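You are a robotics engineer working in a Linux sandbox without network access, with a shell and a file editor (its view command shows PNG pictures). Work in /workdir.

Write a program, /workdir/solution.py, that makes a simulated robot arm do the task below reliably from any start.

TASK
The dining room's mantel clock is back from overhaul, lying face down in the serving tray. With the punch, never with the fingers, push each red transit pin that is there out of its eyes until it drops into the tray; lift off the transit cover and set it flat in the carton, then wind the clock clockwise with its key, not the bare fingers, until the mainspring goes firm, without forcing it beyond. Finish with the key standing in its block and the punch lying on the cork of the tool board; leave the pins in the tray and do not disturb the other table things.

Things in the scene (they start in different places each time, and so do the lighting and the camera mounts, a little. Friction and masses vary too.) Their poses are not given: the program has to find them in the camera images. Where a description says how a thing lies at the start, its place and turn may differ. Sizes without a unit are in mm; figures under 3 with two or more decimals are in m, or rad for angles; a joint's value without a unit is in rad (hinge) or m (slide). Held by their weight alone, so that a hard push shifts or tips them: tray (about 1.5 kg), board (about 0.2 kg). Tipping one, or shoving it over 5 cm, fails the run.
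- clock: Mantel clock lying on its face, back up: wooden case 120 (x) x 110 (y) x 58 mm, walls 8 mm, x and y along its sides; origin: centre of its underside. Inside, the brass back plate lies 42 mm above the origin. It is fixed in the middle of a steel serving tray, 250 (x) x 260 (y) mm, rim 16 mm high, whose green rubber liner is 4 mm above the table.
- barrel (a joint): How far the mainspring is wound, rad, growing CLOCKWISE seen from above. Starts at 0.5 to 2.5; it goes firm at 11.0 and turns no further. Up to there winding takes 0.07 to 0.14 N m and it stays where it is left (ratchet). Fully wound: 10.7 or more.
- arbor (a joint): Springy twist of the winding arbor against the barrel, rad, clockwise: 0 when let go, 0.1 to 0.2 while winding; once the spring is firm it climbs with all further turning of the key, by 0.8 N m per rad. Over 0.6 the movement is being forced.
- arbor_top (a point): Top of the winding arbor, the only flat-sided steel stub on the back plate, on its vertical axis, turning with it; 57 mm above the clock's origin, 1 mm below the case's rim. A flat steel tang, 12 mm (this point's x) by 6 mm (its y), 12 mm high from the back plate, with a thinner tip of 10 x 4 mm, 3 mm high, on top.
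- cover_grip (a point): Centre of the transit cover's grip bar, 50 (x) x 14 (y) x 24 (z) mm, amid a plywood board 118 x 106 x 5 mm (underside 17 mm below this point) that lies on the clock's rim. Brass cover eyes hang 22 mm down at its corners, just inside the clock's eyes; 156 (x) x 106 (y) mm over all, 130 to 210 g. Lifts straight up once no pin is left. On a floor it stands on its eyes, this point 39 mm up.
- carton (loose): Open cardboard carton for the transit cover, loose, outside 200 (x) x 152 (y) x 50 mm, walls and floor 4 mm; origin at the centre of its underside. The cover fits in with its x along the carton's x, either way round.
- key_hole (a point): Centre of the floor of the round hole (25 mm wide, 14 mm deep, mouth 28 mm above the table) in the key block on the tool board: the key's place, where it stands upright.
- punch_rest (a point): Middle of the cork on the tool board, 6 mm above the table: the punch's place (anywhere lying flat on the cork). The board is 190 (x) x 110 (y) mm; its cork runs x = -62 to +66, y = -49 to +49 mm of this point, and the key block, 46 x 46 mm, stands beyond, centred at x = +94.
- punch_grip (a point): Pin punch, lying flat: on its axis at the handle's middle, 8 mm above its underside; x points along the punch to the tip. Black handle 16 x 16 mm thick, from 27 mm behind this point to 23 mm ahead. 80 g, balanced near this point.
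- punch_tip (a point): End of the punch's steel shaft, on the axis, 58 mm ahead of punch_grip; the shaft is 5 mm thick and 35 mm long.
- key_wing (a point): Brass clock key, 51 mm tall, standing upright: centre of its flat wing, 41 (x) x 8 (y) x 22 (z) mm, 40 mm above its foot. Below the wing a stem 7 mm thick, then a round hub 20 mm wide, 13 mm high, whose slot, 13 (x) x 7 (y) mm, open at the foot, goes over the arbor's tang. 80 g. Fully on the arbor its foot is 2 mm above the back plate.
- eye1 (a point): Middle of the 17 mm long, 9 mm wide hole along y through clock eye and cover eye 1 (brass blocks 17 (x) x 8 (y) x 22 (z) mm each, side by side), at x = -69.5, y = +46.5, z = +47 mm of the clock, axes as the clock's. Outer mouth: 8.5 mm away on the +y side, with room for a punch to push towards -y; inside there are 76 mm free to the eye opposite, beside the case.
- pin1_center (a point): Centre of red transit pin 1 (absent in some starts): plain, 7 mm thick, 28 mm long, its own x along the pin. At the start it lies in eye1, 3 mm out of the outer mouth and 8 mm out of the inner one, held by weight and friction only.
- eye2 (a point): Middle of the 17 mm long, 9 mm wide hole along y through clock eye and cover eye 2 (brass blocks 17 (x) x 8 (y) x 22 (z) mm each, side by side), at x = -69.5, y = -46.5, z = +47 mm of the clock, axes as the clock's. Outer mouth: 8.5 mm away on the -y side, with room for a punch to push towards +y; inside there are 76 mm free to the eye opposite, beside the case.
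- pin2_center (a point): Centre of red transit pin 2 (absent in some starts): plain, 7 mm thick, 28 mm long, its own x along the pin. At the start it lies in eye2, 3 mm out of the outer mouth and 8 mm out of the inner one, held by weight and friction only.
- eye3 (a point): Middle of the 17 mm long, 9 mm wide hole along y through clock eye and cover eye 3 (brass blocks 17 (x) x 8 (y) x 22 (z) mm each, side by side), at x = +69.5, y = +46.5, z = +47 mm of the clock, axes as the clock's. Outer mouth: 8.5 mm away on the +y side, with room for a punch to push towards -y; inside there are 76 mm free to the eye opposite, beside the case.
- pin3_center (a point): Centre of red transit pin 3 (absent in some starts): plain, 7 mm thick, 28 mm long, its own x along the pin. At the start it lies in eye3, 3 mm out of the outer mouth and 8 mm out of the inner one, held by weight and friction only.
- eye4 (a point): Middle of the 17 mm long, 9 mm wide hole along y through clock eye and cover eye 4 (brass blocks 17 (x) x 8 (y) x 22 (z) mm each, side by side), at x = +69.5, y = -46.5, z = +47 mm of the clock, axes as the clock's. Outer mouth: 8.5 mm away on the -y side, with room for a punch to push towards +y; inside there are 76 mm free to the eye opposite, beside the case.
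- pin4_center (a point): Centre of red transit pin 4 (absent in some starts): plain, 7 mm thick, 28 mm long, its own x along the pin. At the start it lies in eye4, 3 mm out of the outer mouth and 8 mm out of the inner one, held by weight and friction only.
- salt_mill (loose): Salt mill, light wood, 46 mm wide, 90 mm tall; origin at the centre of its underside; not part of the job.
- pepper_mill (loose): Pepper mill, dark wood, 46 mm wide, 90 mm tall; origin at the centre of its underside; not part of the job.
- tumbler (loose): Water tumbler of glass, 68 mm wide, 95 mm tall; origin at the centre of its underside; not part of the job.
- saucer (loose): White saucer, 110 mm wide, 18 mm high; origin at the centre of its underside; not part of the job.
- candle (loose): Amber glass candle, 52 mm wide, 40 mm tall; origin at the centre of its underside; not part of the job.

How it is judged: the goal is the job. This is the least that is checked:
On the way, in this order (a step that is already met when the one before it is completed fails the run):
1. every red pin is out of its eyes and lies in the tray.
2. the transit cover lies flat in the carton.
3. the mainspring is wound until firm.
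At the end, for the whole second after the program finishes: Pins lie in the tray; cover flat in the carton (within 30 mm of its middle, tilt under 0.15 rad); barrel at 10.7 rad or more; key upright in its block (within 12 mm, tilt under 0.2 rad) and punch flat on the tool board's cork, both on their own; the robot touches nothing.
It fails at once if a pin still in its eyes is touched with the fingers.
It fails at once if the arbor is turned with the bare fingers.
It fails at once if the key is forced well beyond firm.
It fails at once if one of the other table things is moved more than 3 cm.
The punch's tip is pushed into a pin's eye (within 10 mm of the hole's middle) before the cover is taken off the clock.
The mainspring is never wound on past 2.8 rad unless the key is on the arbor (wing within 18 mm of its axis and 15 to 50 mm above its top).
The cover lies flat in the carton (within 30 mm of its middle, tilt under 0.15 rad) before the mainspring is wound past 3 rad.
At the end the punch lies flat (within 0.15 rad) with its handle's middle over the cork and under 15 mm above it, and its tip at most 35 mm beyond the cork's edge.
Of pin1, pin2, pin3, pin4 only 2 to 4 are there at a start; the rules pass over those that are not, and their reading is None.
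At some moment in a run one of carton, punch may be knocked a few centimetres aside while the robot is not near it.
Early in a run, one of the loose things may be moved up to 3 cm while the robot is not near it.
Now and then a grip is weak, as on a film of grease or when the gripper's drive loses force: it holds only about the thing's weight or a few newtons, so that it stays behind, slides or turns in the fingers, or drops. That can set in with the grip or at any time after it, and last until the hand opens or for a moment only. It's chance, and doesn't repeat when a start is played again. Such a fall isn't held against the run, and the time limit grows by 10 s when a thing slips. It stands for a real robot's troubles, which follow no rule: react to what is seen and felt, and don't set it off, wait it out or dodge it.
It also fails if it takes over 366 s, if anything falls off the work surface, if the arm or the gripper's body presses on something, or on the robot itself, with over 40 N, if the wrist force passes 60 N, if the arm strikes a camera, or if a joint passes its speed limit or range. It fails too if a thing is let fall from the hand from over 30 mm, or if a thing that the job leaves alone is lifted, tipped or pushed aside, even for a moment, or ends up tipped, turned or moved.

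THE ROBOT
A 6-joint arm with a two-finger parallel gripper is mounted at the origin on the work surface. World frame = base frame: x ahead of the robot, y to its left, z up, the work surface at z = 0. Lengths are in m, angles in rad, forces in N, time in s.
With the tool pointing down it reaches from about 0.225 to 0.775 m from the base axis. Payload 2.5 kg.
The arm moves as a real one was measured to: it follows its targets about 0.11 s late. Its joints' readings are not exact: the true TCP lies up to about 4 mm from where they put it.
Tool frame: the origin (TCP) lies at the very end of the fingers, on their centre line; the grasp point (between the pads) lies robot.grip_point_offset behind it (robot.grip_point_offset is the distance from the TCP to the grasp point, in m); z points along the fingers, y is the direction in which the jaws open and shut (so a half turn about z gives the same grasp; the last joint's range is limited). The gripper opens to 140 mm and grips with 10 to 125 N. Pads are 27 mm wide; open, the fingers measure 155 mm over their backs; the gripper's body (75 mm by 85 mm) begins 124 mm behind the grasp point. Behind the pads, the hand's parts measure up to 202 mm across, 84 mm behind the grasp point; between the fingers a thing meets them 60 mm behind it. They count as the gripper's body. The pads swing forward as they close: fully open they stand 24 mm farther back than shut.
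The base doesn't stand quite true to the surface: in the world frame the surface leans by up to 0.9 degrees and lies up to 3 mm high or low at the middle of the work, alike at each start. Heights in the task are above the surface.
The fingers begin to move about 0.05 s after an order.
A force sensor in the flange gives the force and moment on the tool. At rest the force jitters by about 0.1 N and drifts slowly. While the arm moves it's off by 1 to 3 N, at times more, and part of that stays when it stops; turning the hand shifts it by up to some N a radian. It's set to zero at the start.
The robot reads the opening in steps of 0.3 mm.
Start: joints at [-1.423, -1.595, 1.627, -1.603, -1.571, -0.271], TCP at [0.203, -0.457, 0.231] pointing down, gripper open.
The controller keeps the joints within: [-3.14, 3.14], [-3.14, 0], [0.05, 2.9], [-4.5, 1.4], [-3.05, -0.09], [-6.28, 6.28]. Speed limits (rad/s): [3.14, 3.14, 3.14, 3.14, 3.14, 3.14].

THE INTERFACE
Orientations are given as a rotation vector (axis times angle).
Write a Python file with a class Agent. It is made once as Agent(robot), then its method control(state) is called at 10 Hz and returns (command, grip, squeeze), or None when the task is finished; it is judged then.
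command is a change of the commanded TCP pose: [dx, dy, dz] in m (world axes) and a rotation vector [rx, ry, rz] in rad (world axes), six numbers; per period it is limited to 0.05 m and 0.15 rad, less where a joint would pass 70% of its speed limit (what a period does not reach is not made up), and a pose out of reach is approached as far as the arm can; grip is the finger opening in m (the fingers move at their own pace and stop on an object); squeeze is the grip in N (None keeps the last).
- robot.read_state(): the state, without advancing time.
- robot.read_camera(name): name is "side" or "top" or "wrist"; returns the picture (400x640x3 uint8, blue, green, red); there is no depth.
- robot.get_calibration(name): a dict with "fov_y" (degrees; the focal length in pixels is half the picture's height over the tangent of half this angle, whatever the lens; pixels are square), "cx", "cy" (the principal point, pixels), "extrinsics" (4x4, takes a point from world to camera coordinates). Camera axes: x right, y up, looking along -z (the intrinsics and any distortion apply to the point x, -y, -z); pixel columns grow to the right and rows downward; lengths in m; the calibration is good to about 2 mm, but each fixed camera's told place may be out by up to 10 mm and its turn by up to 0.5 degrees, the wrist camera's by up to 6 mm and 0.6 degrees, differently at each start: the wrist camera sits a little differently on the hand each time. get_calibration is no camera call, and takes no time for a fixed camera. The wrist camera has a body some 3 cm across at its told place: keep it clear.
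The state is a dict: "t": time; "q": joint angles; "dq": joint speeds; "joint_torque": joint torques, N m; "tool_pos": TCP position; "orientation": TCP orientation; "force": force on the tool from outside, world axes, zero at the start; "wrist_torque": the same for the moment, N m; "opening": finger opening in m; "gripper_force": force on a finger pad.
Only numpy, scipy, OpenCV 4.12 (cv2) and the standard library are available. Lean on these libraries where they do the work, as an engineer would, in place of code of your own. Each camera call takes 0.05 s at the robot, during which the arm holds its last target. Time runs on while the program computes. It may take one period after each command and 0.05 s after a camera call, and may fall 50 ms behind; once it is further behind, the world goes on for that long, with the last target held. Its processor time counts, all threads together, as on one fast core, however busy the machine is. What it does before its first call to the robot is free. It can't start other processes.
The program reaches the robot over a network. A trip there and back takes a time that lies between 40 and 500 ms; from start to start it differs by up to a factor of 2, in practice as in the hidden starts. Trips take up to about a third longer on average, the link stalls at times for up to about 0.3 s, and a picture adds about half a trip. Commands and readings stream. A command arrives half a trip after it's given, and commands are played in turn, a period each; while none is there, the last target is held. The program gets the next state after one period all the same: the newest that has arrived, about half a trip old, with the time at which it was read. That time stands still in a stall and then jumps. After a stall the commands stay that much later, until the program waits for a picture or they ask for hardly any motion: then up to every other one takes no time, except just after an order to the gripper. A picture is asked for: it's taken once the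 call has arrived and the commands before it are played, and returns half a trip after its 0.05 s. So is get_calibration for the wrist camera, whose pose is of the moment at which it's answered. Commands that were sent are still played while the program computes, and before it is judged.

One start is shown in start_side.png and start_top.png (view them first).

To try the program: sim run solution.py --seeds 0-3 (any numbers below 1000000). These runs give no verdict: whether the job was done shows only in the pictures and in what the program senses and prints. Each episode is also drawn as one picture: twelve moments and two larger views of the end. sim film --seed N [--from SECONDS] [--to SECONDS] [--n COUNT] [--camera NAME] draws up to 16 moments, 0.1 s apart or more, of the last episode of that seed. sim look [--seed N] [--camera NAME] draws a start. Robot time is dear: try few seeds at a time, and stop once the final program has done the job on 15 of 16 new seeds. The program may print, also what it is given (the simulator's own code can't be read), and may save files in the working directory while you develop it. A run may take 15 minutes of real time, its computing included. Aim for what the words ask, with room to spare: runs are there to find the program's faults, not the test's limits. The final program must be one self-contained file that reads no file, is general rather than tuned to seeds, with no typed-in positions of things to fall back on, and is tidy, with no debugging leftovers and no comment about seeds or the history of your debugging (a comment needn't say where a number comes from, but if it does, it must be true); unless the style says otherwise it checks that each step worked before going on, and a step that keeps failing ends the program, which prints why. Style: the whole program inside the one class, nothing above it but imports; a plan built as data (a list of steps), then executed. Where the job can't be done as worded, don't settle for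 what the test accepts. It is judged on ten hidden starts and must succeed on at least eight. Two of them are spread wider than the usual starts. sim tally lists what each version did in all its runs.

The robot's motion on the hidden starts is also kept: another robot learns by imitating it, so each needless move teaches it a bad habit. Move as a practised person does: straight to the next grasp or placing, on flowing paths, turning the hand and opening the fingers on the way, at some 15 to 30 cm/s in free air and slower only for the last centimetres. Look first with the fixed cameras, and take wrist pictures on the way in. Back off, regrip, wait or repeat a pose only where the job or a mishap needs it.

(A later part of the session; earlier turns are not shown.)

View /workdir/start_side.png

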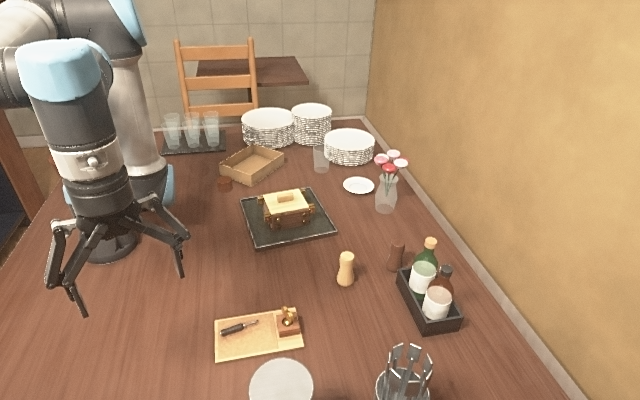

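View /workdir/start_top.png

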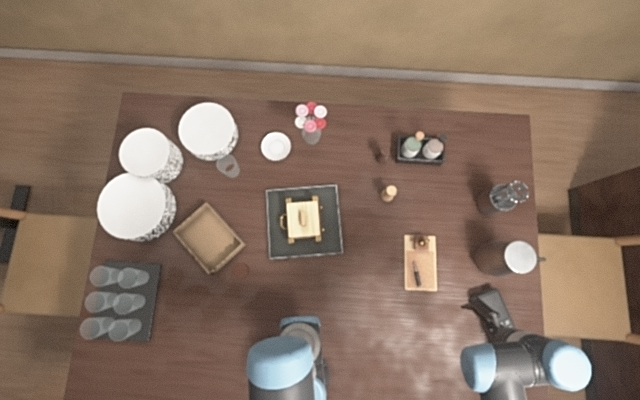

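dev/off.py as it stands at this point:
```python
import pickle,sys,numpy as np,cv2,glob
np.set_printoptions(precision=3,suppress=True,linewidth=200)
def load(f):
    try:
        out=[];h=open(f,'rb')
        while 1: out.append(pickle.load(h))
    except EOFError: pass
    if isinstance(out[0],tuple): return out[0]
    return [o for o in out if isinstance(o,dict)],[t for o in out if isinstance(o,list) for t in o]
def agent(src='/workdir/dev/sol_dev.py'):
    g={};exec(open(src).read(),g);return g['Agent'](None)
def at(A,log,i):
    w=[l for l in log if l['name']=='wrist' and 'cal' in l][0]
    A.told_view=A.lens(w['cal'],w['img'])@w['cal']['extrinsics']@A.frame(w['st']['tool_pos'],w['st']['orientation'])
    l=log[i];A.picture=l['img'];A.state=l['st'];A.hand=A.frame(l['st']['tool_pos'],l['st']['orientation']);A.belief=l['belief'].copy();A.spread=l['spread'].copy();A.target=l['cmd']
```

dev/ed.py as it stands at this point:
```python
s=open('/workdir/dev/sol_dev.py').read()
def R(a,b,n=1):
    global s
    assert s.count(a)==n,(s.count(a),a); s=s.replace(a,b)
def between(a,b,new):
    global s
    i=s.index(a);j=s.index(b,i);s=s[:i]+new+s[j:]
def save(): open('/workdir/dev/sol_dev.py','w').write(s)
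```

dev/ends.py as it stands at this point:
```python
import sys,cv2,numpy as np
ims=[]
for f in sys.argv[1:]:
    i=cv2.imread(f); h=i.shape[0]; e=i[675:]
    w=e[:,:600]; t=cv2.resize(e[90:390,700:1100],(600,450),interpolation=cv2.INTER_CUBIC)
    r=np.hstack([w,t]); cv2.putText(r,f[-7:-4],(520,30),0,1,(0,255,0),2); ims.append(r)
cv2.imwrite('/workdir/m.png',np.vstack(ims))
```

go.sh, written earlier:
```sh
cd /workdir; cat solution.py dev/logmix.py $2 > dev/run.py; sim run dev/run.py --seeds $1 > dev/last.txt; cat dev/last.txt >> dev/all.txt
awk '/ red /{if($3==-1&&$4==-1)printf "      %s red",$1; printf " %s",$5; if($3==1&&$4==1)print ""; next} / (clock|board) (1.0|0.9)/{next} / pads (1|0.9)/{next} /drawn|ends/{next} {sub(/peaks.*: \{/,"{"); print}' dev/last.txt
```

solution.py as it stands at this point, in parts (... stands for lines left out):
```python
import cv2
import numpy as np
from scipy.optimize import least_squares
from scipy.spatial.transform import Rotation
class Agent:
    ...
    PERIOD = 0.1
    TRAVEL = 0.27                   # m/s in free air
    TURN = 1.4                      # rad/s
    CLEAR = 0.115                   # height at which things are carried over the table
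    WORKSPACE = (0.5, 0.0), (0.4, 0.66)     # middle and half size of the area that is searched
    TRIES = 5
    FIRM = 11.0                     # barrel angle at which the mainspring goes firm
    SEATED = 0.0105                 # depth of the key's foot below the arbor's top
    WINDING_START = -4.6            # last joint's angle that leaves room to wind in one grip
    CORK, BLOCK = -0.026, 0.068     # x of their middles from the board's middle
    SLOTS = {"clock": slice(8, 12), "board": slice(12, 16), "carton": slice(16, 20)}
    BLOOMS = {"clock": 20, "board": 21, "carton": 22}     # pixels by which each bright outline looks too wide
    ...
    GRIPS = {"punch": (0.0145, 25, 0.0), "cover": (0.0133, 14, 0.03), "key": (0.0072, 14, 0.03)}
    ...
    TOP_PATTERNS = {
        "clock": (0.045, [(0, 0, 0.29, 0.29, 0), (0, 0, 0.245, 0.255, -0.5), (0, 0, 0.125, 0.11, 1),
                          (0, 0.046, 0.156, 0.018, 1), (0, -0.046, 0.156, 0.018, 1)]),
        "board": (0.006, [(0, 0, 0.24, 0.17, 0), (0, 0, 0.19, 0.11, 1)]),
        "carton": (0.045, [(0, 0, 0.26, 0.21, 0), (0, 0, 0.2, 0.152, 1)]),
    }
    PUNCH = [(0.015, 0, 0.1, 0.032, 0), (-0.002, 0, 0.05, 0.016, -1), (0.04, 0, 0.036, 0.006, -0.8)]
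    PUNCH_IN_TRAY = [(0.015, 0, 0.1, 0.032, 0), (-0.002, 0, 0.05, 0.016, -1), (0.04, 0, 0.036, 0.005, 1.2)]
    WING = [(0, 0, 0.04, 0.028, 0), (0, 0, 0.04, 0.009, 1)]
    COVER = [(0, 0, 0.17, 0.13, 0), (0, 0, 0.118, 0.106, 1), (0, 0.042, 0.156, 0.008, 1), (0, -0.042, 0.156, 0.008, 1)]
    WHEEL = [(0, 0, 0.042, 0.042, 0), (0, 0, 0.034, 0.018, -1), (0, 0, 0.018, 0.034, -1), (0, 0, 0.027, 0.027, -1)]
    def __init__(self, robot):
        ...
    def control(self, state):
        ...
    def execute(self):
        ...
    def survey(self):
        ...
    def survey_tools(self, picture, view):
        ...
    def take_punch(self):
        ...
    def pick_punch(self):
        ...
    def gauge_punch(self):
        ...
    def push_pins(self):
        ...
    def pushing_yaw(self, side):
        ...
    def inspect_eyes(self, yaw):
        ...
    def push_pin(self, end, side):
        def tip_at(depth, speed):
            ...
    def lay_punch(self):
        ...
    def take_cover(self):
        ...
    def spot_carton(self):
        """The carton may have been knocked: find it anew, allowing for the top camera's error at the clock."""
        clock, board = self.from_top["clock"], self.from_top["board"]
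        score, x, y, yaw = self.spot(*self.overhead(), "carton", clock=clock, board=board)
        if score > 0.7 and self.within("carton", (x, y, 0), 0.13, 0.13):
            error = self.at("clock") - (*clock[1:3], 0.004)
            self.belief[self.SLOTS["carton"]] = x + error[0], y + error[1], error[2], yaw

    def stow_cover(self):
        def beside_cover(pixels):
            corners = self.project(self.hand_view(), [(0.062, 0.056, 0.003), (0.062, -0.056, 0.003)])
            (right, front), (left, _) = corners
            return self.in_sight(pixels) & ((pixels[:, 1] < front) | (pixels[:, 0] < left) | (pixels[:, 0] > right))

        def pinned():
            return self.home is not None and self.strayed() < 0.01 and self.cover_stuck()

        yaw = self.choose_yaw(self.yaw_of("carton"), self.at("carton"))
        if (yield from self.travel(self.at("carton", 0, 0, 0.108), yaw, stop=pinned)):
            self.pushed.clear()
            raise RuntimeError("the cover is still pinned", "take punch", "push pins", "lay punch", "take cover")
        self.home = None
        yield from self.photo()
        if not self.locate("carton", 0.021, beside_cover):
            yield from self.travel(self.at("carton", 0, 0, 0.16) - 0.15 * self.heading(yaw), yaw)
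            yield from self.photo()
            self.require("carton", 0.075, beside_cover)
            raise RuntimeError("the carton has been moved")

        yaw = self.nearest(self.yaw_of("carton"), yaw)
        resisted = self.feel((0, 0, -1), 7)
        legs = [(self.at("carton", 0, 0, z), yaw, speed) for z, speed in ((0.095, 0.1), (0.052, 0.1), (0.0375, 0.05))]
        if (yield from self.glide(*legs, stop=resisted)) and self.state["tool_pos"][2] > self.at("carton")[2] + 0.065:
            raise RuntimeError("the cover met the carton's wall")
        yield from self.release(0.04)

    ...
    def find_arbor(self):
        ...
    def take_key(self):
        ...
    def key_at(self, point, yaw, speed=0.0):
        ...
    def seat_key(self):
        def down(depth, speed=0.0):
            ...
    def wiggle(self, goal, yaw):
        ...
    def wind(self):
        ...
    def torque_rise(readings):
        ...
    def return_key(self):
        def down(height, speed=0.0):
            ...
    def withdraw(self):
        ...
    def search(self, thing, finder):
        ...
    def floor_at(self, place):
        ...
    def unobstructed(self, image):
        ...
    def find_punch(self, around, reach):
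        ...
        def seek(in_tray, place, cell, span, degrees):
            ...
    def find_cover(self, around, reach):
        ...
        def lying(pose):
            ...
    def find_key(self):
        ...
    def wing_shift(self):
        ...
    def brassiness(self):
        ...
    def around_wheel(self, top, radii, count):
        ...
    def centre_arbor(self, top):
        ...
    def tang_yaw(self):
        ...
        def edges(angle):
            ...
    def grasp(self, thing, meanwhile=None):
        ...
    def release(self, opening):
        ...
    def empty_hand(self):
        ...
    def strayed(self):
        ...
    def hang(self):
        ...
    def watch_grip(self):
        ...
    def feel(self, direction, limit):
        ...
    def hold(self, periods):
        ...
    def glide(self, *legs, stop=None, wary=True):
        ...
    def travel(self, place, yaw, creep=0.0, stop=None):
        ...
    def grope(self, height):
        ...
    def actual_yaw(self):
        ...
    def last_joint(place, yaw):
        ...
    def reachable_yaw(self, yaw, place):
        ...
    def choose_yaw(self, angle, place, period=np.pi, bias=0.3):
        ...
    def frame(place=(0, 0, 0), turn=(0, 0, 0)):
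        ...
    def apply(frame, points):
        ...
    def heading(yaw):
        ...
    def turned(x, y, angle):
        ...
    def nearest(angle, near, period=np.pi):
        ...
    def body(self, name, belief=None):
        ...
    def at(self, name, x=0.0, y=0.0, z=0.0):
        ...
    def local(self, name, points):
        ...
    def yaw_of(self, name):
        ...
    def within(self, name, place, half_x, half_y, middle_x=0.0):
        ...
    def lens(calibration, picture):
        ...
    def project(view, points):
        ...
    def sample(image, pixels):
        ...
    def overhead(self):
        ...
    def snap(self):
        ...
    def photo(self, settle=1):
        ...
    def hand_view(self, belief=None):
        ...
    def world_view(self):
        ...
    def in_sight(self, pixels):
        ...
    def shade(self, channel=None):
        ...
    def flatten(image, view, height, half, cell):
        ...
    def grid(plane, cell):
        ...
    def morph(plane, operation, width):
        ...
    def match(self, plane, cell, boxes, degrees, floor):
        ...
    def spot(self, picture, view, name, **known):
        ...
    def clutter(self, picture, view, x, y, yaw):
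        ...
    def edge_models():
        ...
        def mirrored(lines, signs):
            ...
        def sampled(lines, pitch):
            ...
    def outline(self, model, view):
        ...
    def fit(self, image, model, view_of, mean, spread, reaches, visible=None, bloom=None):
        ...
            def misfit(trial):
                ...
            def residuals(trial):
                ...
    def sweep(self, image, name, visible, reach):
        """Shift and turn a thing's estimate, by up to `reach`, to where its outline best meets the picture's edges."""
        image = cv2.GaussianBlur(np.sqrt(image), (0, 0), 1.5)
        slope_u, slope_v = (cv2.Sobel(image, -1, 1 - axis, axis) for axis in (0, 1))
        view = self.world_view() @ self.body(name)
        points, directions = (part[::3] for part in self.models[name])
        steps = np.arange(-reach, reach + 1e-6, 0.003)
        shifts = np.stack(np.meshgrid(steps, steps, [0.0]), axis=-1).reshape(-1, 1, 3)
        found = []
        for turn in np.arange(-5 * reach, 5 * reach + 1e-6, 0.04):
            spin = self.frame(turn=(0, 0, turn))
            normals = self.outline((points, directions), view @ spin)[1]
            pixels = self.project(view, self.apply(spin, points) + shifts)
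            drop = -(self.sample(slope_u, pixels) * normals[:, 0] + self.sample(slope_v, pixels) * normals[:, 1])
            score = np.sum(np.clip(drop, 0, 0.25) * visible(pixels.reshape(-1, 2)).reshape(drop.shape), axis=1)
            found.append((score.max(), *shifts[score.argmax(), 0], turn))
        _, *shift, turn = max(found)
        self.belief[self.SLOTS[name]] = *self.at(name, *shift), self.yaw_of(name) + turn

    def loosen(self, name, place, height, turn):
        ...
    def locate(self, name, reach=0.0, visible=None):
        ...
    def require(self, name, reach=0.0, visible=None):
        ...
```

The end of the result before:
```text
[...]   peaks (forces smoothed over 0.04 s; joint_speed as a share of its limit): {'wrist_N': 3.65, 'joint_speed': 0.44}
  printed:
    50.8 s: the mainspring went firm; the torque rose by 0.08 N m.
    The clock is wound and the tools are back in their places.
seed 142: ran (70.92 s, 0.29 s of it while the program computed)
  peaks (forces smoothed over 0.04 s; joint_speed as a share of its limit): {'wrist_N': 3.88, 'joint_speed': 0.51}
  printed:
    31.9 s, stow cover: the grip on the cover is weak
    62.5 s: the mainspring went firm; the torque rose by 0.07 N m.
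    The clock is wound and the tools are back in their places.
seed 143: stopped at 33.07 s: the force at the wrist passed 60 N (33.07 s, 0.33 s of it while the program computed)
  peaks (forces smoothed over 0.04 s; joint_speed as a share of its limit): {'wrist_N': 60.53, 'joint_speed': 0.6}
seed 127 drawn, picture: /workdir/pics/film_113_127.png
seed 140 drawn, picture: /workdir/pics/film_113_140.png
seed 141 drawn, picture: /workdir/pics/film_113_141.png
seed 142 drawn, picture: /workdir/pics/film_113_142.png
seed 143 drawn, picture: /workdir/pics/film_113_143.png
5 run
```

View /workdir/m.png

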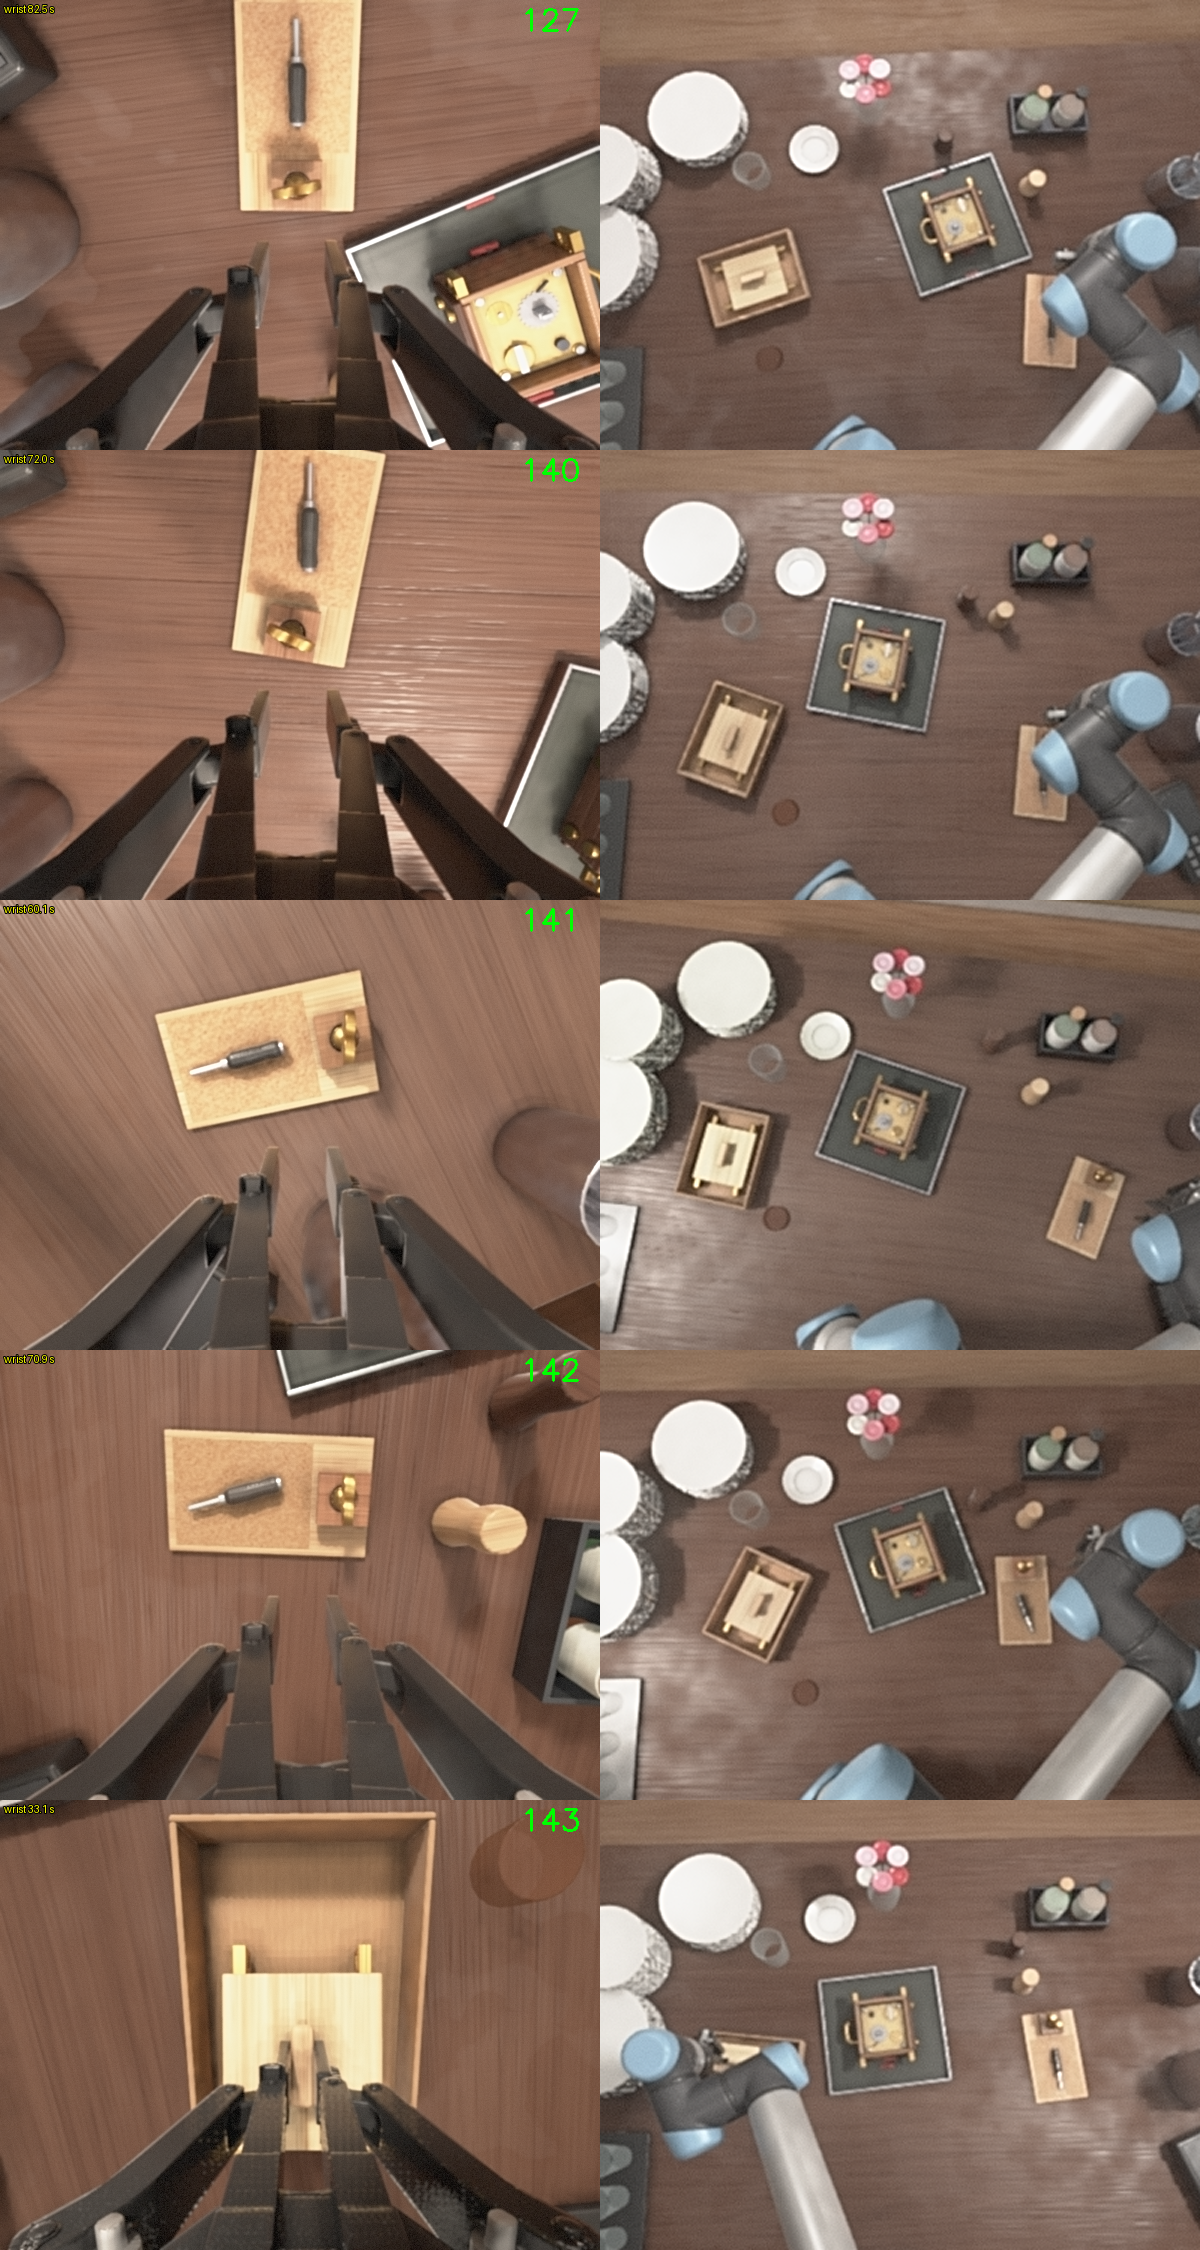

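```bash
cd /workdir && bash dev/go.sh 143,104 | cut -c1-140 | grep -v " red \|punch\|arbor\|tang\|key"; sim film --seed 143 --from 27 --to 33 --n 16 --camera top;  cp $(ls -t pics/part_*_143.png | head -1) m.png
```

View /workdir/m.png

```text
seed 143: stopped at 33.00 s: the force at the wrist passed 60 N (33.0 s, 0.23 s of it while the program computed)
  {'wrist_N': 62.12, 'joint_speed': 0.6}
  printed:
    /workdir/data/r_2880785623.pkl
      18.3 clock 0.774 [537.85, 44.17, 3.48, 111.69]
      28.5 carton top 0.87 0.476 0.392 1.431
      31.7 carton 0.743 [454.86, 370.28, -0.6, 1455.01]
seed 104: ran (46.24 s, 1.65 s of it while the program computed)
  {'wrist_N': 4.08, 'joint_speed': 0.41}
  printed:
    /workdir/data/r_2881218462.pkl
      0.6 pads 0.829
      27.4 carton top 0.889 0.468 0.282 -0.14
      30.3 carton 0.404 [497.95, 265.8, -0.57, -139.26]
      31.7 carton 1.0 [532.57, 261.59, -0.78, -122.35]
    31.7 s, stow cover: the carton is not where it was seen
      33.4 carton 0.404 [497.93, 265.88, -0.57, -139.29]
      34.9 carton 1.0 [517.68, 263.43, -0.72, -122.25]
    34.9 s, stow cover: the carton is not where it was seen
      36.6 carton 0.404 [497.95, 265.89, -0.57, -138.91]
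      38.1 carton 1.0 [517.68, 263.43, -0.68, -122.19]
    38.1 s, stow cover: the carton is not where it was seen
      39.8 carton 0.404 [497.95, 265.89, -0.57, -139.53]
      41.2 carton 1.0 [517.68, 263.42, -0.7, -122.25]
    41.2 s, stow cover: the carton is not where it was seen
      43.2 carton 0.404 [497.94, 265.89, -0.57, -139.19]
      44.6 carton 1.0 [532.57, 261.59, -0.76, -122.39]
    44.6 s, stow cover: the carton is not where it was seen
    Giving up: 'stow cover' keeps failing.
2 run
picture: /workdir/pics/part_8_143.png
```

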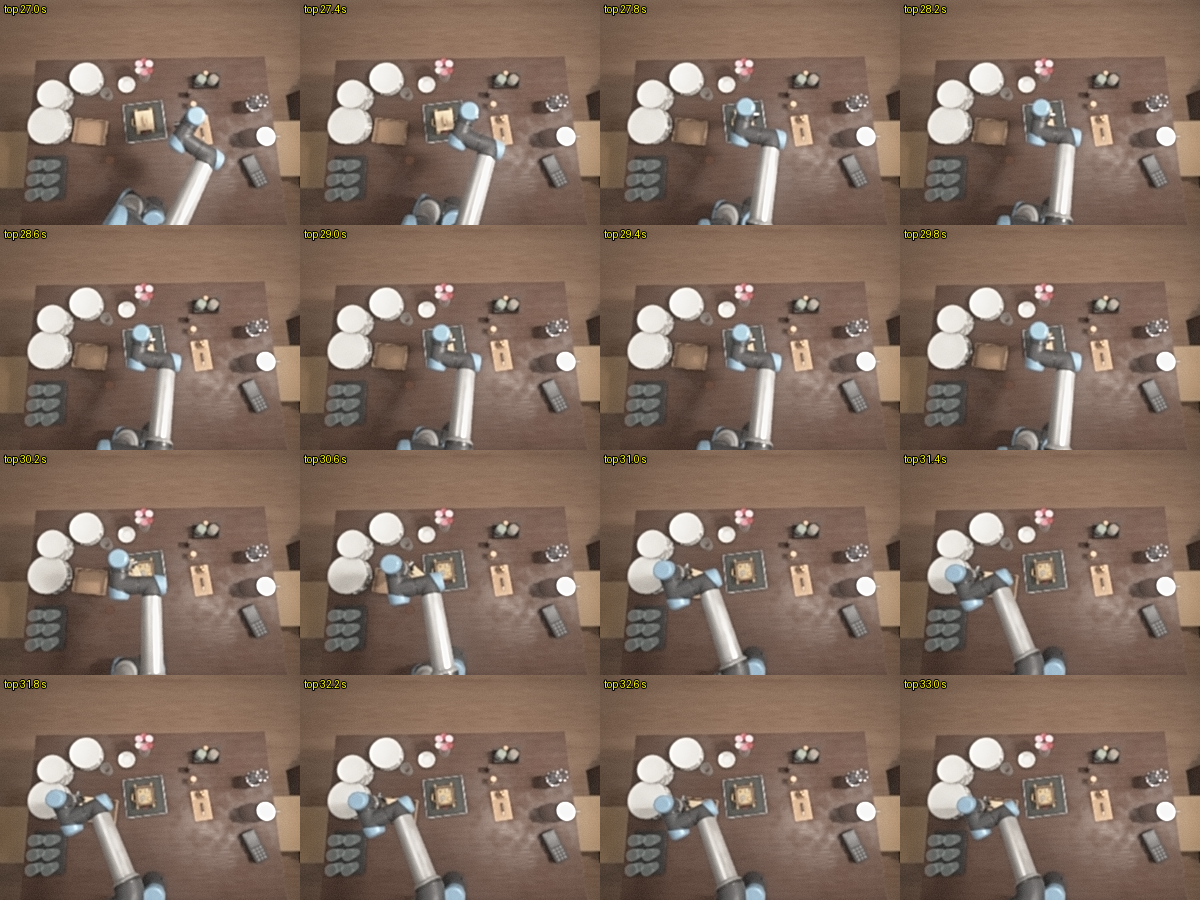

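```bash
cd /workdir/dev && python3 - <<'E'
from off import *
ims=[]
for f,n in (('../data/r_2880785623.pkl',1),('../data/r_2881218462.pkl',2)):
    log,_=load(f); A=agent()
    idx=[i for i,l in enumerate(log) if l['tag']=='stow cover'][:n]
    for i in idx:
        at(A,log,i); im=A.picture.copy()
        for p in A.project(A.world_view()@A.body('carton'),A.models['carton'][0]): cv2.circle(im,tuple(np.int32(p)),1,(0,255,0))
        ims.append(im)
    if n==1: ims.append([l for l in log if l['name']=='top'][-1]['img'])
cv2.imwrite('../m.png',np.vstack([np.hstack(ims[:2]),np.hstack(ims[2:])]))
E
cd ..; sim film --seed 104 --from 27.4 --to 30.4 --n 16 --camera side; sim film --seed 143 --from 29 --to 32 --n 16 --camera side; grep -h "carton" dev/all.txt | grep -v "0.0 " | awk '/carton top/{tx=$5*1000;ty=$6*1000;next} /carton [01]/{gsub(/[\[,]/,"");printf "%s:%d ",$3,sqrt(($4-tx)^2+($5-ty)^2)}'
```

View /workdir/m.png

View /workdir/pics/part_9_104.png

```text
picture: /workdir/pics/part_9_104.png
picture: /workdir/pics/part_10_143.png
1.0:16 1.0:11 1.0:7 1.0:6 0.974:14 0.986:2 1.0:6 1.0:17 1.0:11 1.0:8 0.973:7 1.0:15 1.0:16 0.368:37 0.338:33 0.368:37 0.306:42 0.368:37 0.323:42 0.386:37 0.323:42 1.0:10 0.938:9 1.0:3 0.971:5 1.0:15 1.0:666 1.0:13 1.0:4 1.0:7 0.743:30 0.404:34 1.0:67 0.404:33 1.0:53 0.404:34 1.0:53 0.404:34 1.0:53 0.404:33 1.0:67
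```

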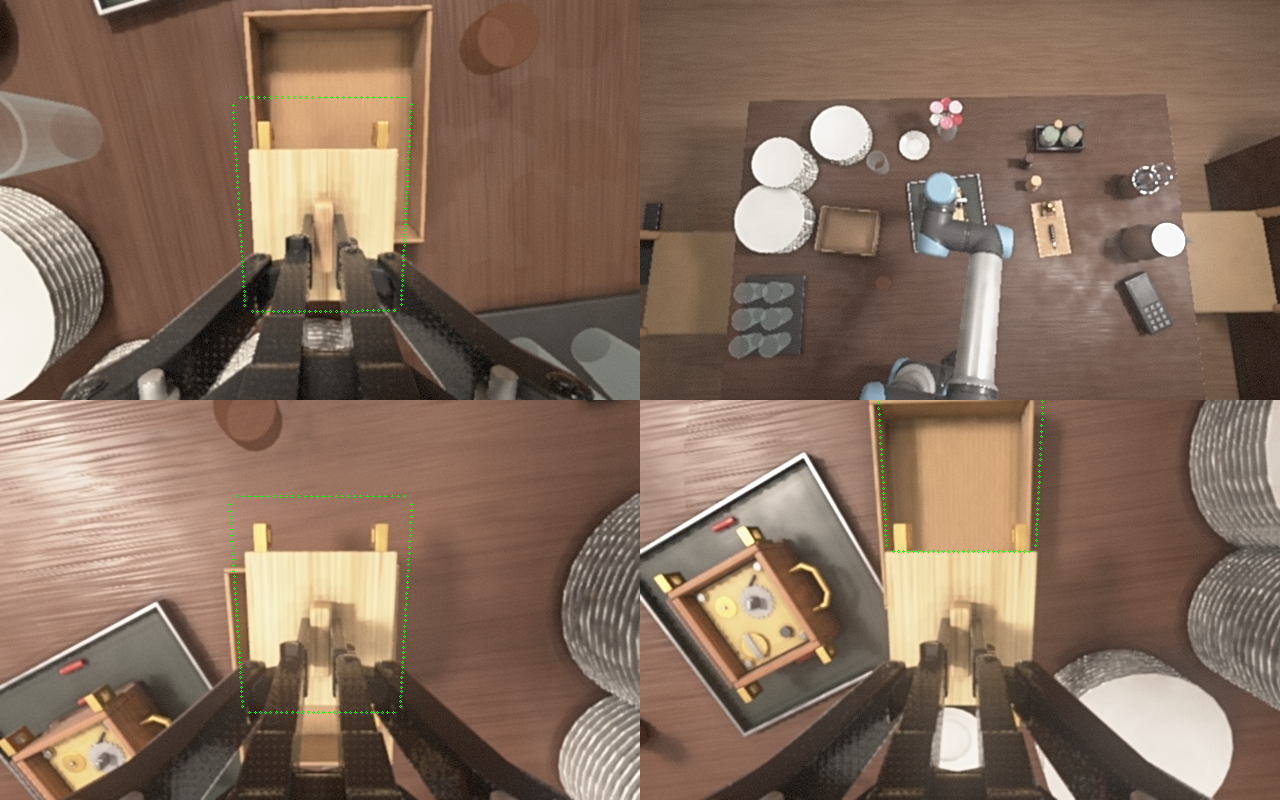

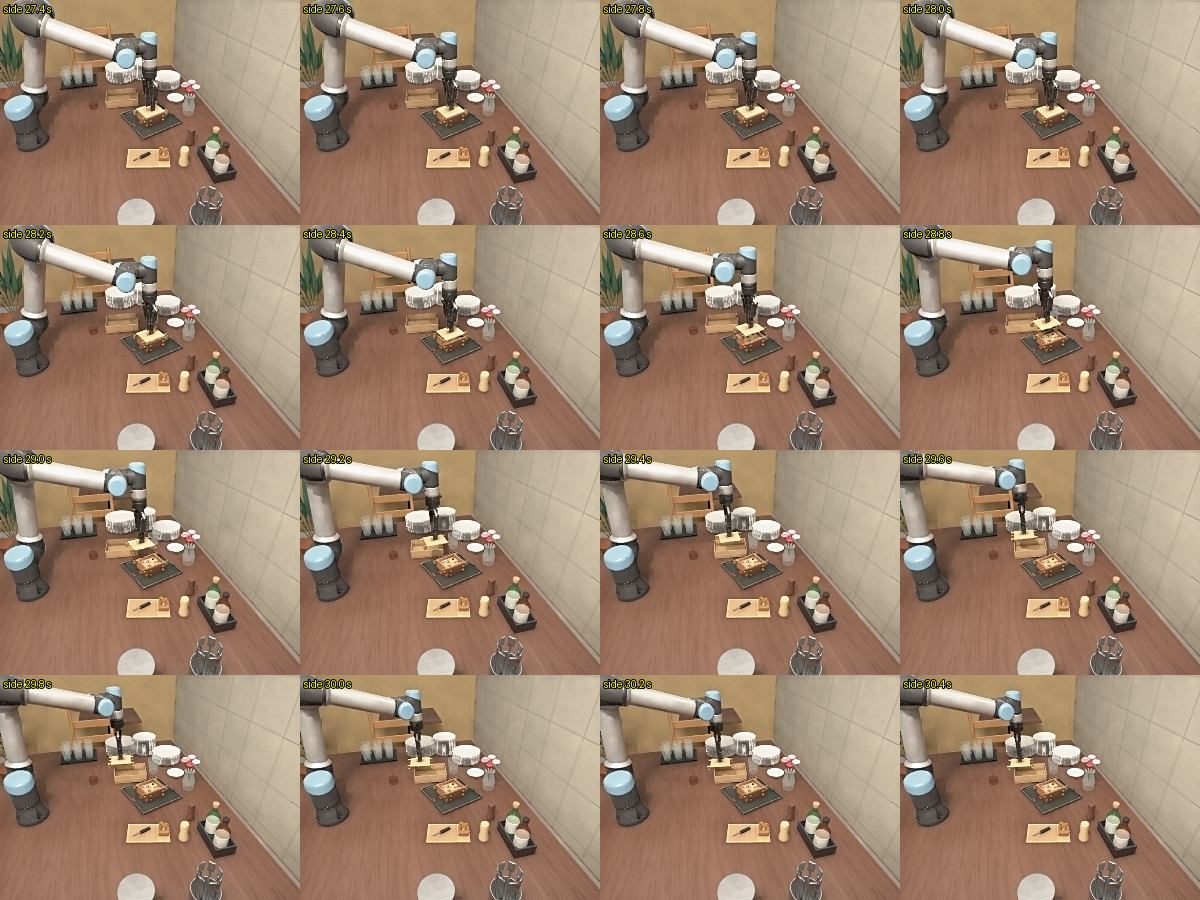

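```bash
cd /workdir/dev && python3 - <<'E'
from off import *
log,_=load('../data/r_2880785623.pkl'); A=agent(); at(A,log,[i for i,l in enumerate(log) if l['tag']=='stow cover'][0])
V=A.hand_view(); print(A.project(V,[(0.062,0.056,0.003)]))
xs=np.arange(0,0.5,0.002)
for z in (0.108,0.15,0.17,0.2,0.22):
    v=A.project(V,[(x,0,z-0.05) for x in xs])[:,1]; ok=xs[(v>8)&(v<146)]; print(z,ok.min()-0.1,ok.max()-0.1)
E
```

```text
[[401.721 144.938]]
0.108 -0.04000000000000001 0.068
0.15 -0.042 0.08199999999999999
0.17 -0.044000000000000004 0.088
0.2 -0.044000000000000004 0.098
0.22 -0.046000000000000006 0.10400000000000001
```

```bash
cd /workdir/dev; python3 - <<'E'
from ed import *
between('''        yaw = self.choose_yaw(self.yaw_of("carton"), self.at("carton"))
''','''        if (yield from self.glide(*legs, stop=resisted)) and''','''        # Seen from a little to the near side, the carton's ends show beside the cover even after a knock.
        yaw = self.choose_yaw(self.yaw_of("carton"), self.at("carton"))
        side = np.sign(self.local("carton", 0.7 * self.at("clock"))[1])
        for aside, height in ((0.075, 0.145), (0.15, 0.18)):
            viewpoint = self.at("carton", 0, side * aside, height) - 0.02 * self.heading(yaw)
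            if (yield from self.travel(viewpoint, yaw, stop=pinned)):
                self.pushed.clear()
                raise RuntimeError("the cover is still pinned", "take punch", "push pins", "lay punch", "take cover")
            self.home = None
            yield from self.photo()
            if self.locate("carton", 0.09, beside_cover):
                break
        else:
            raise RuntimeError("the carton is not to be seen")

        yaw = self.nearest(self.yaw_of("carton"), yaw)
        resisted = self.feel((0, 0, -1), 7)
        descent = ((0.135, 0.2), (0.1, 0.15), (0.052, 0.1), (0.0375, 0.05))
        legs = [(self.at("carton", 0, 0, z), yaw, speed) for z, speed in descent]
''')
R("for turn in np.arange(-5 * reach, 5 * reach + 1e-6, 0.04):","for turn in np.linspace(-0.16, 0.16, 9):")
R('''The carton may have been knocked: find it anew,''','''The carton may have been moved: find it anew,''')
save()
E
cd ..; echo "dict(short=1)" > dev/fault.txt; bash dev/go.sh 143,104,3,21 dev/fault.py | cut -c1-140 | grep -v " red \|punch 0\|arbor\|tang\|key"; python3 dev/ends.py $(ls -t pics/film_*.png | head -4 | sort)
```

```text
seed 143: ran (35.78 s, 0.41 s of it while the program computed)
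  {'wrist_N': 3.98, 'joint_speed': 0.6}
  printed:
    /workdir/data/r_3087465896.pkl
      28.5 carton top 0.87 0.476 0.392 1.431
      31.7 carton 1.0 [449.39, 322.21, -0.47, 1459.95]
    The clock is wound and the tools are back in their places.
seed 104: ran (47.43 s, 0.69 s of it while the program computed)
  {'wrist_N': 21.19, 'joint_speed': 0.41}
  printed:
    /workdir/data/r_3087448215.pkl
      0.6 pads 0.829
    6.1 s, push pins: the grip on the punch is weak
    13.9 s, push pins: the grip on the punch is weak
      41.1 carton top 0.896 0.519 0.264 -0.105
      43.5 carton 1.0 [533.26, 262.95, -0.18, -124.45]
    The clock is wound and the tools are back in their places.
seed 3: ran (36.64 s, 0.47 s of it while the program computed)
  {'wrist_N': 4.04, 'joint_speed': 0.39}
  printed:
    /workdir/data/r_3087754065.pkl
      29.6 carton top 0.892 0.371 0.299 0.698
      32.6 carton 1.0 [367.97, 309.63, -1.42, 703.99]
    The clock is wound and the tools are back in their places.
seed 21: ran (39.44 s, 0.42 s of it while the program computed)
  {'wrist_N': 4.1, 'joint_speed': 0.39}
  printed:
    /workdir/data/r_3087814725.pkl
      32.4 carton top 0.873 0.372 0.396 -0.698
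      35.6 carton 1.0 [366.03, 383.58, -1.4, -691.82]
    The clock is wound and the tools are back in their places.
4 run
```

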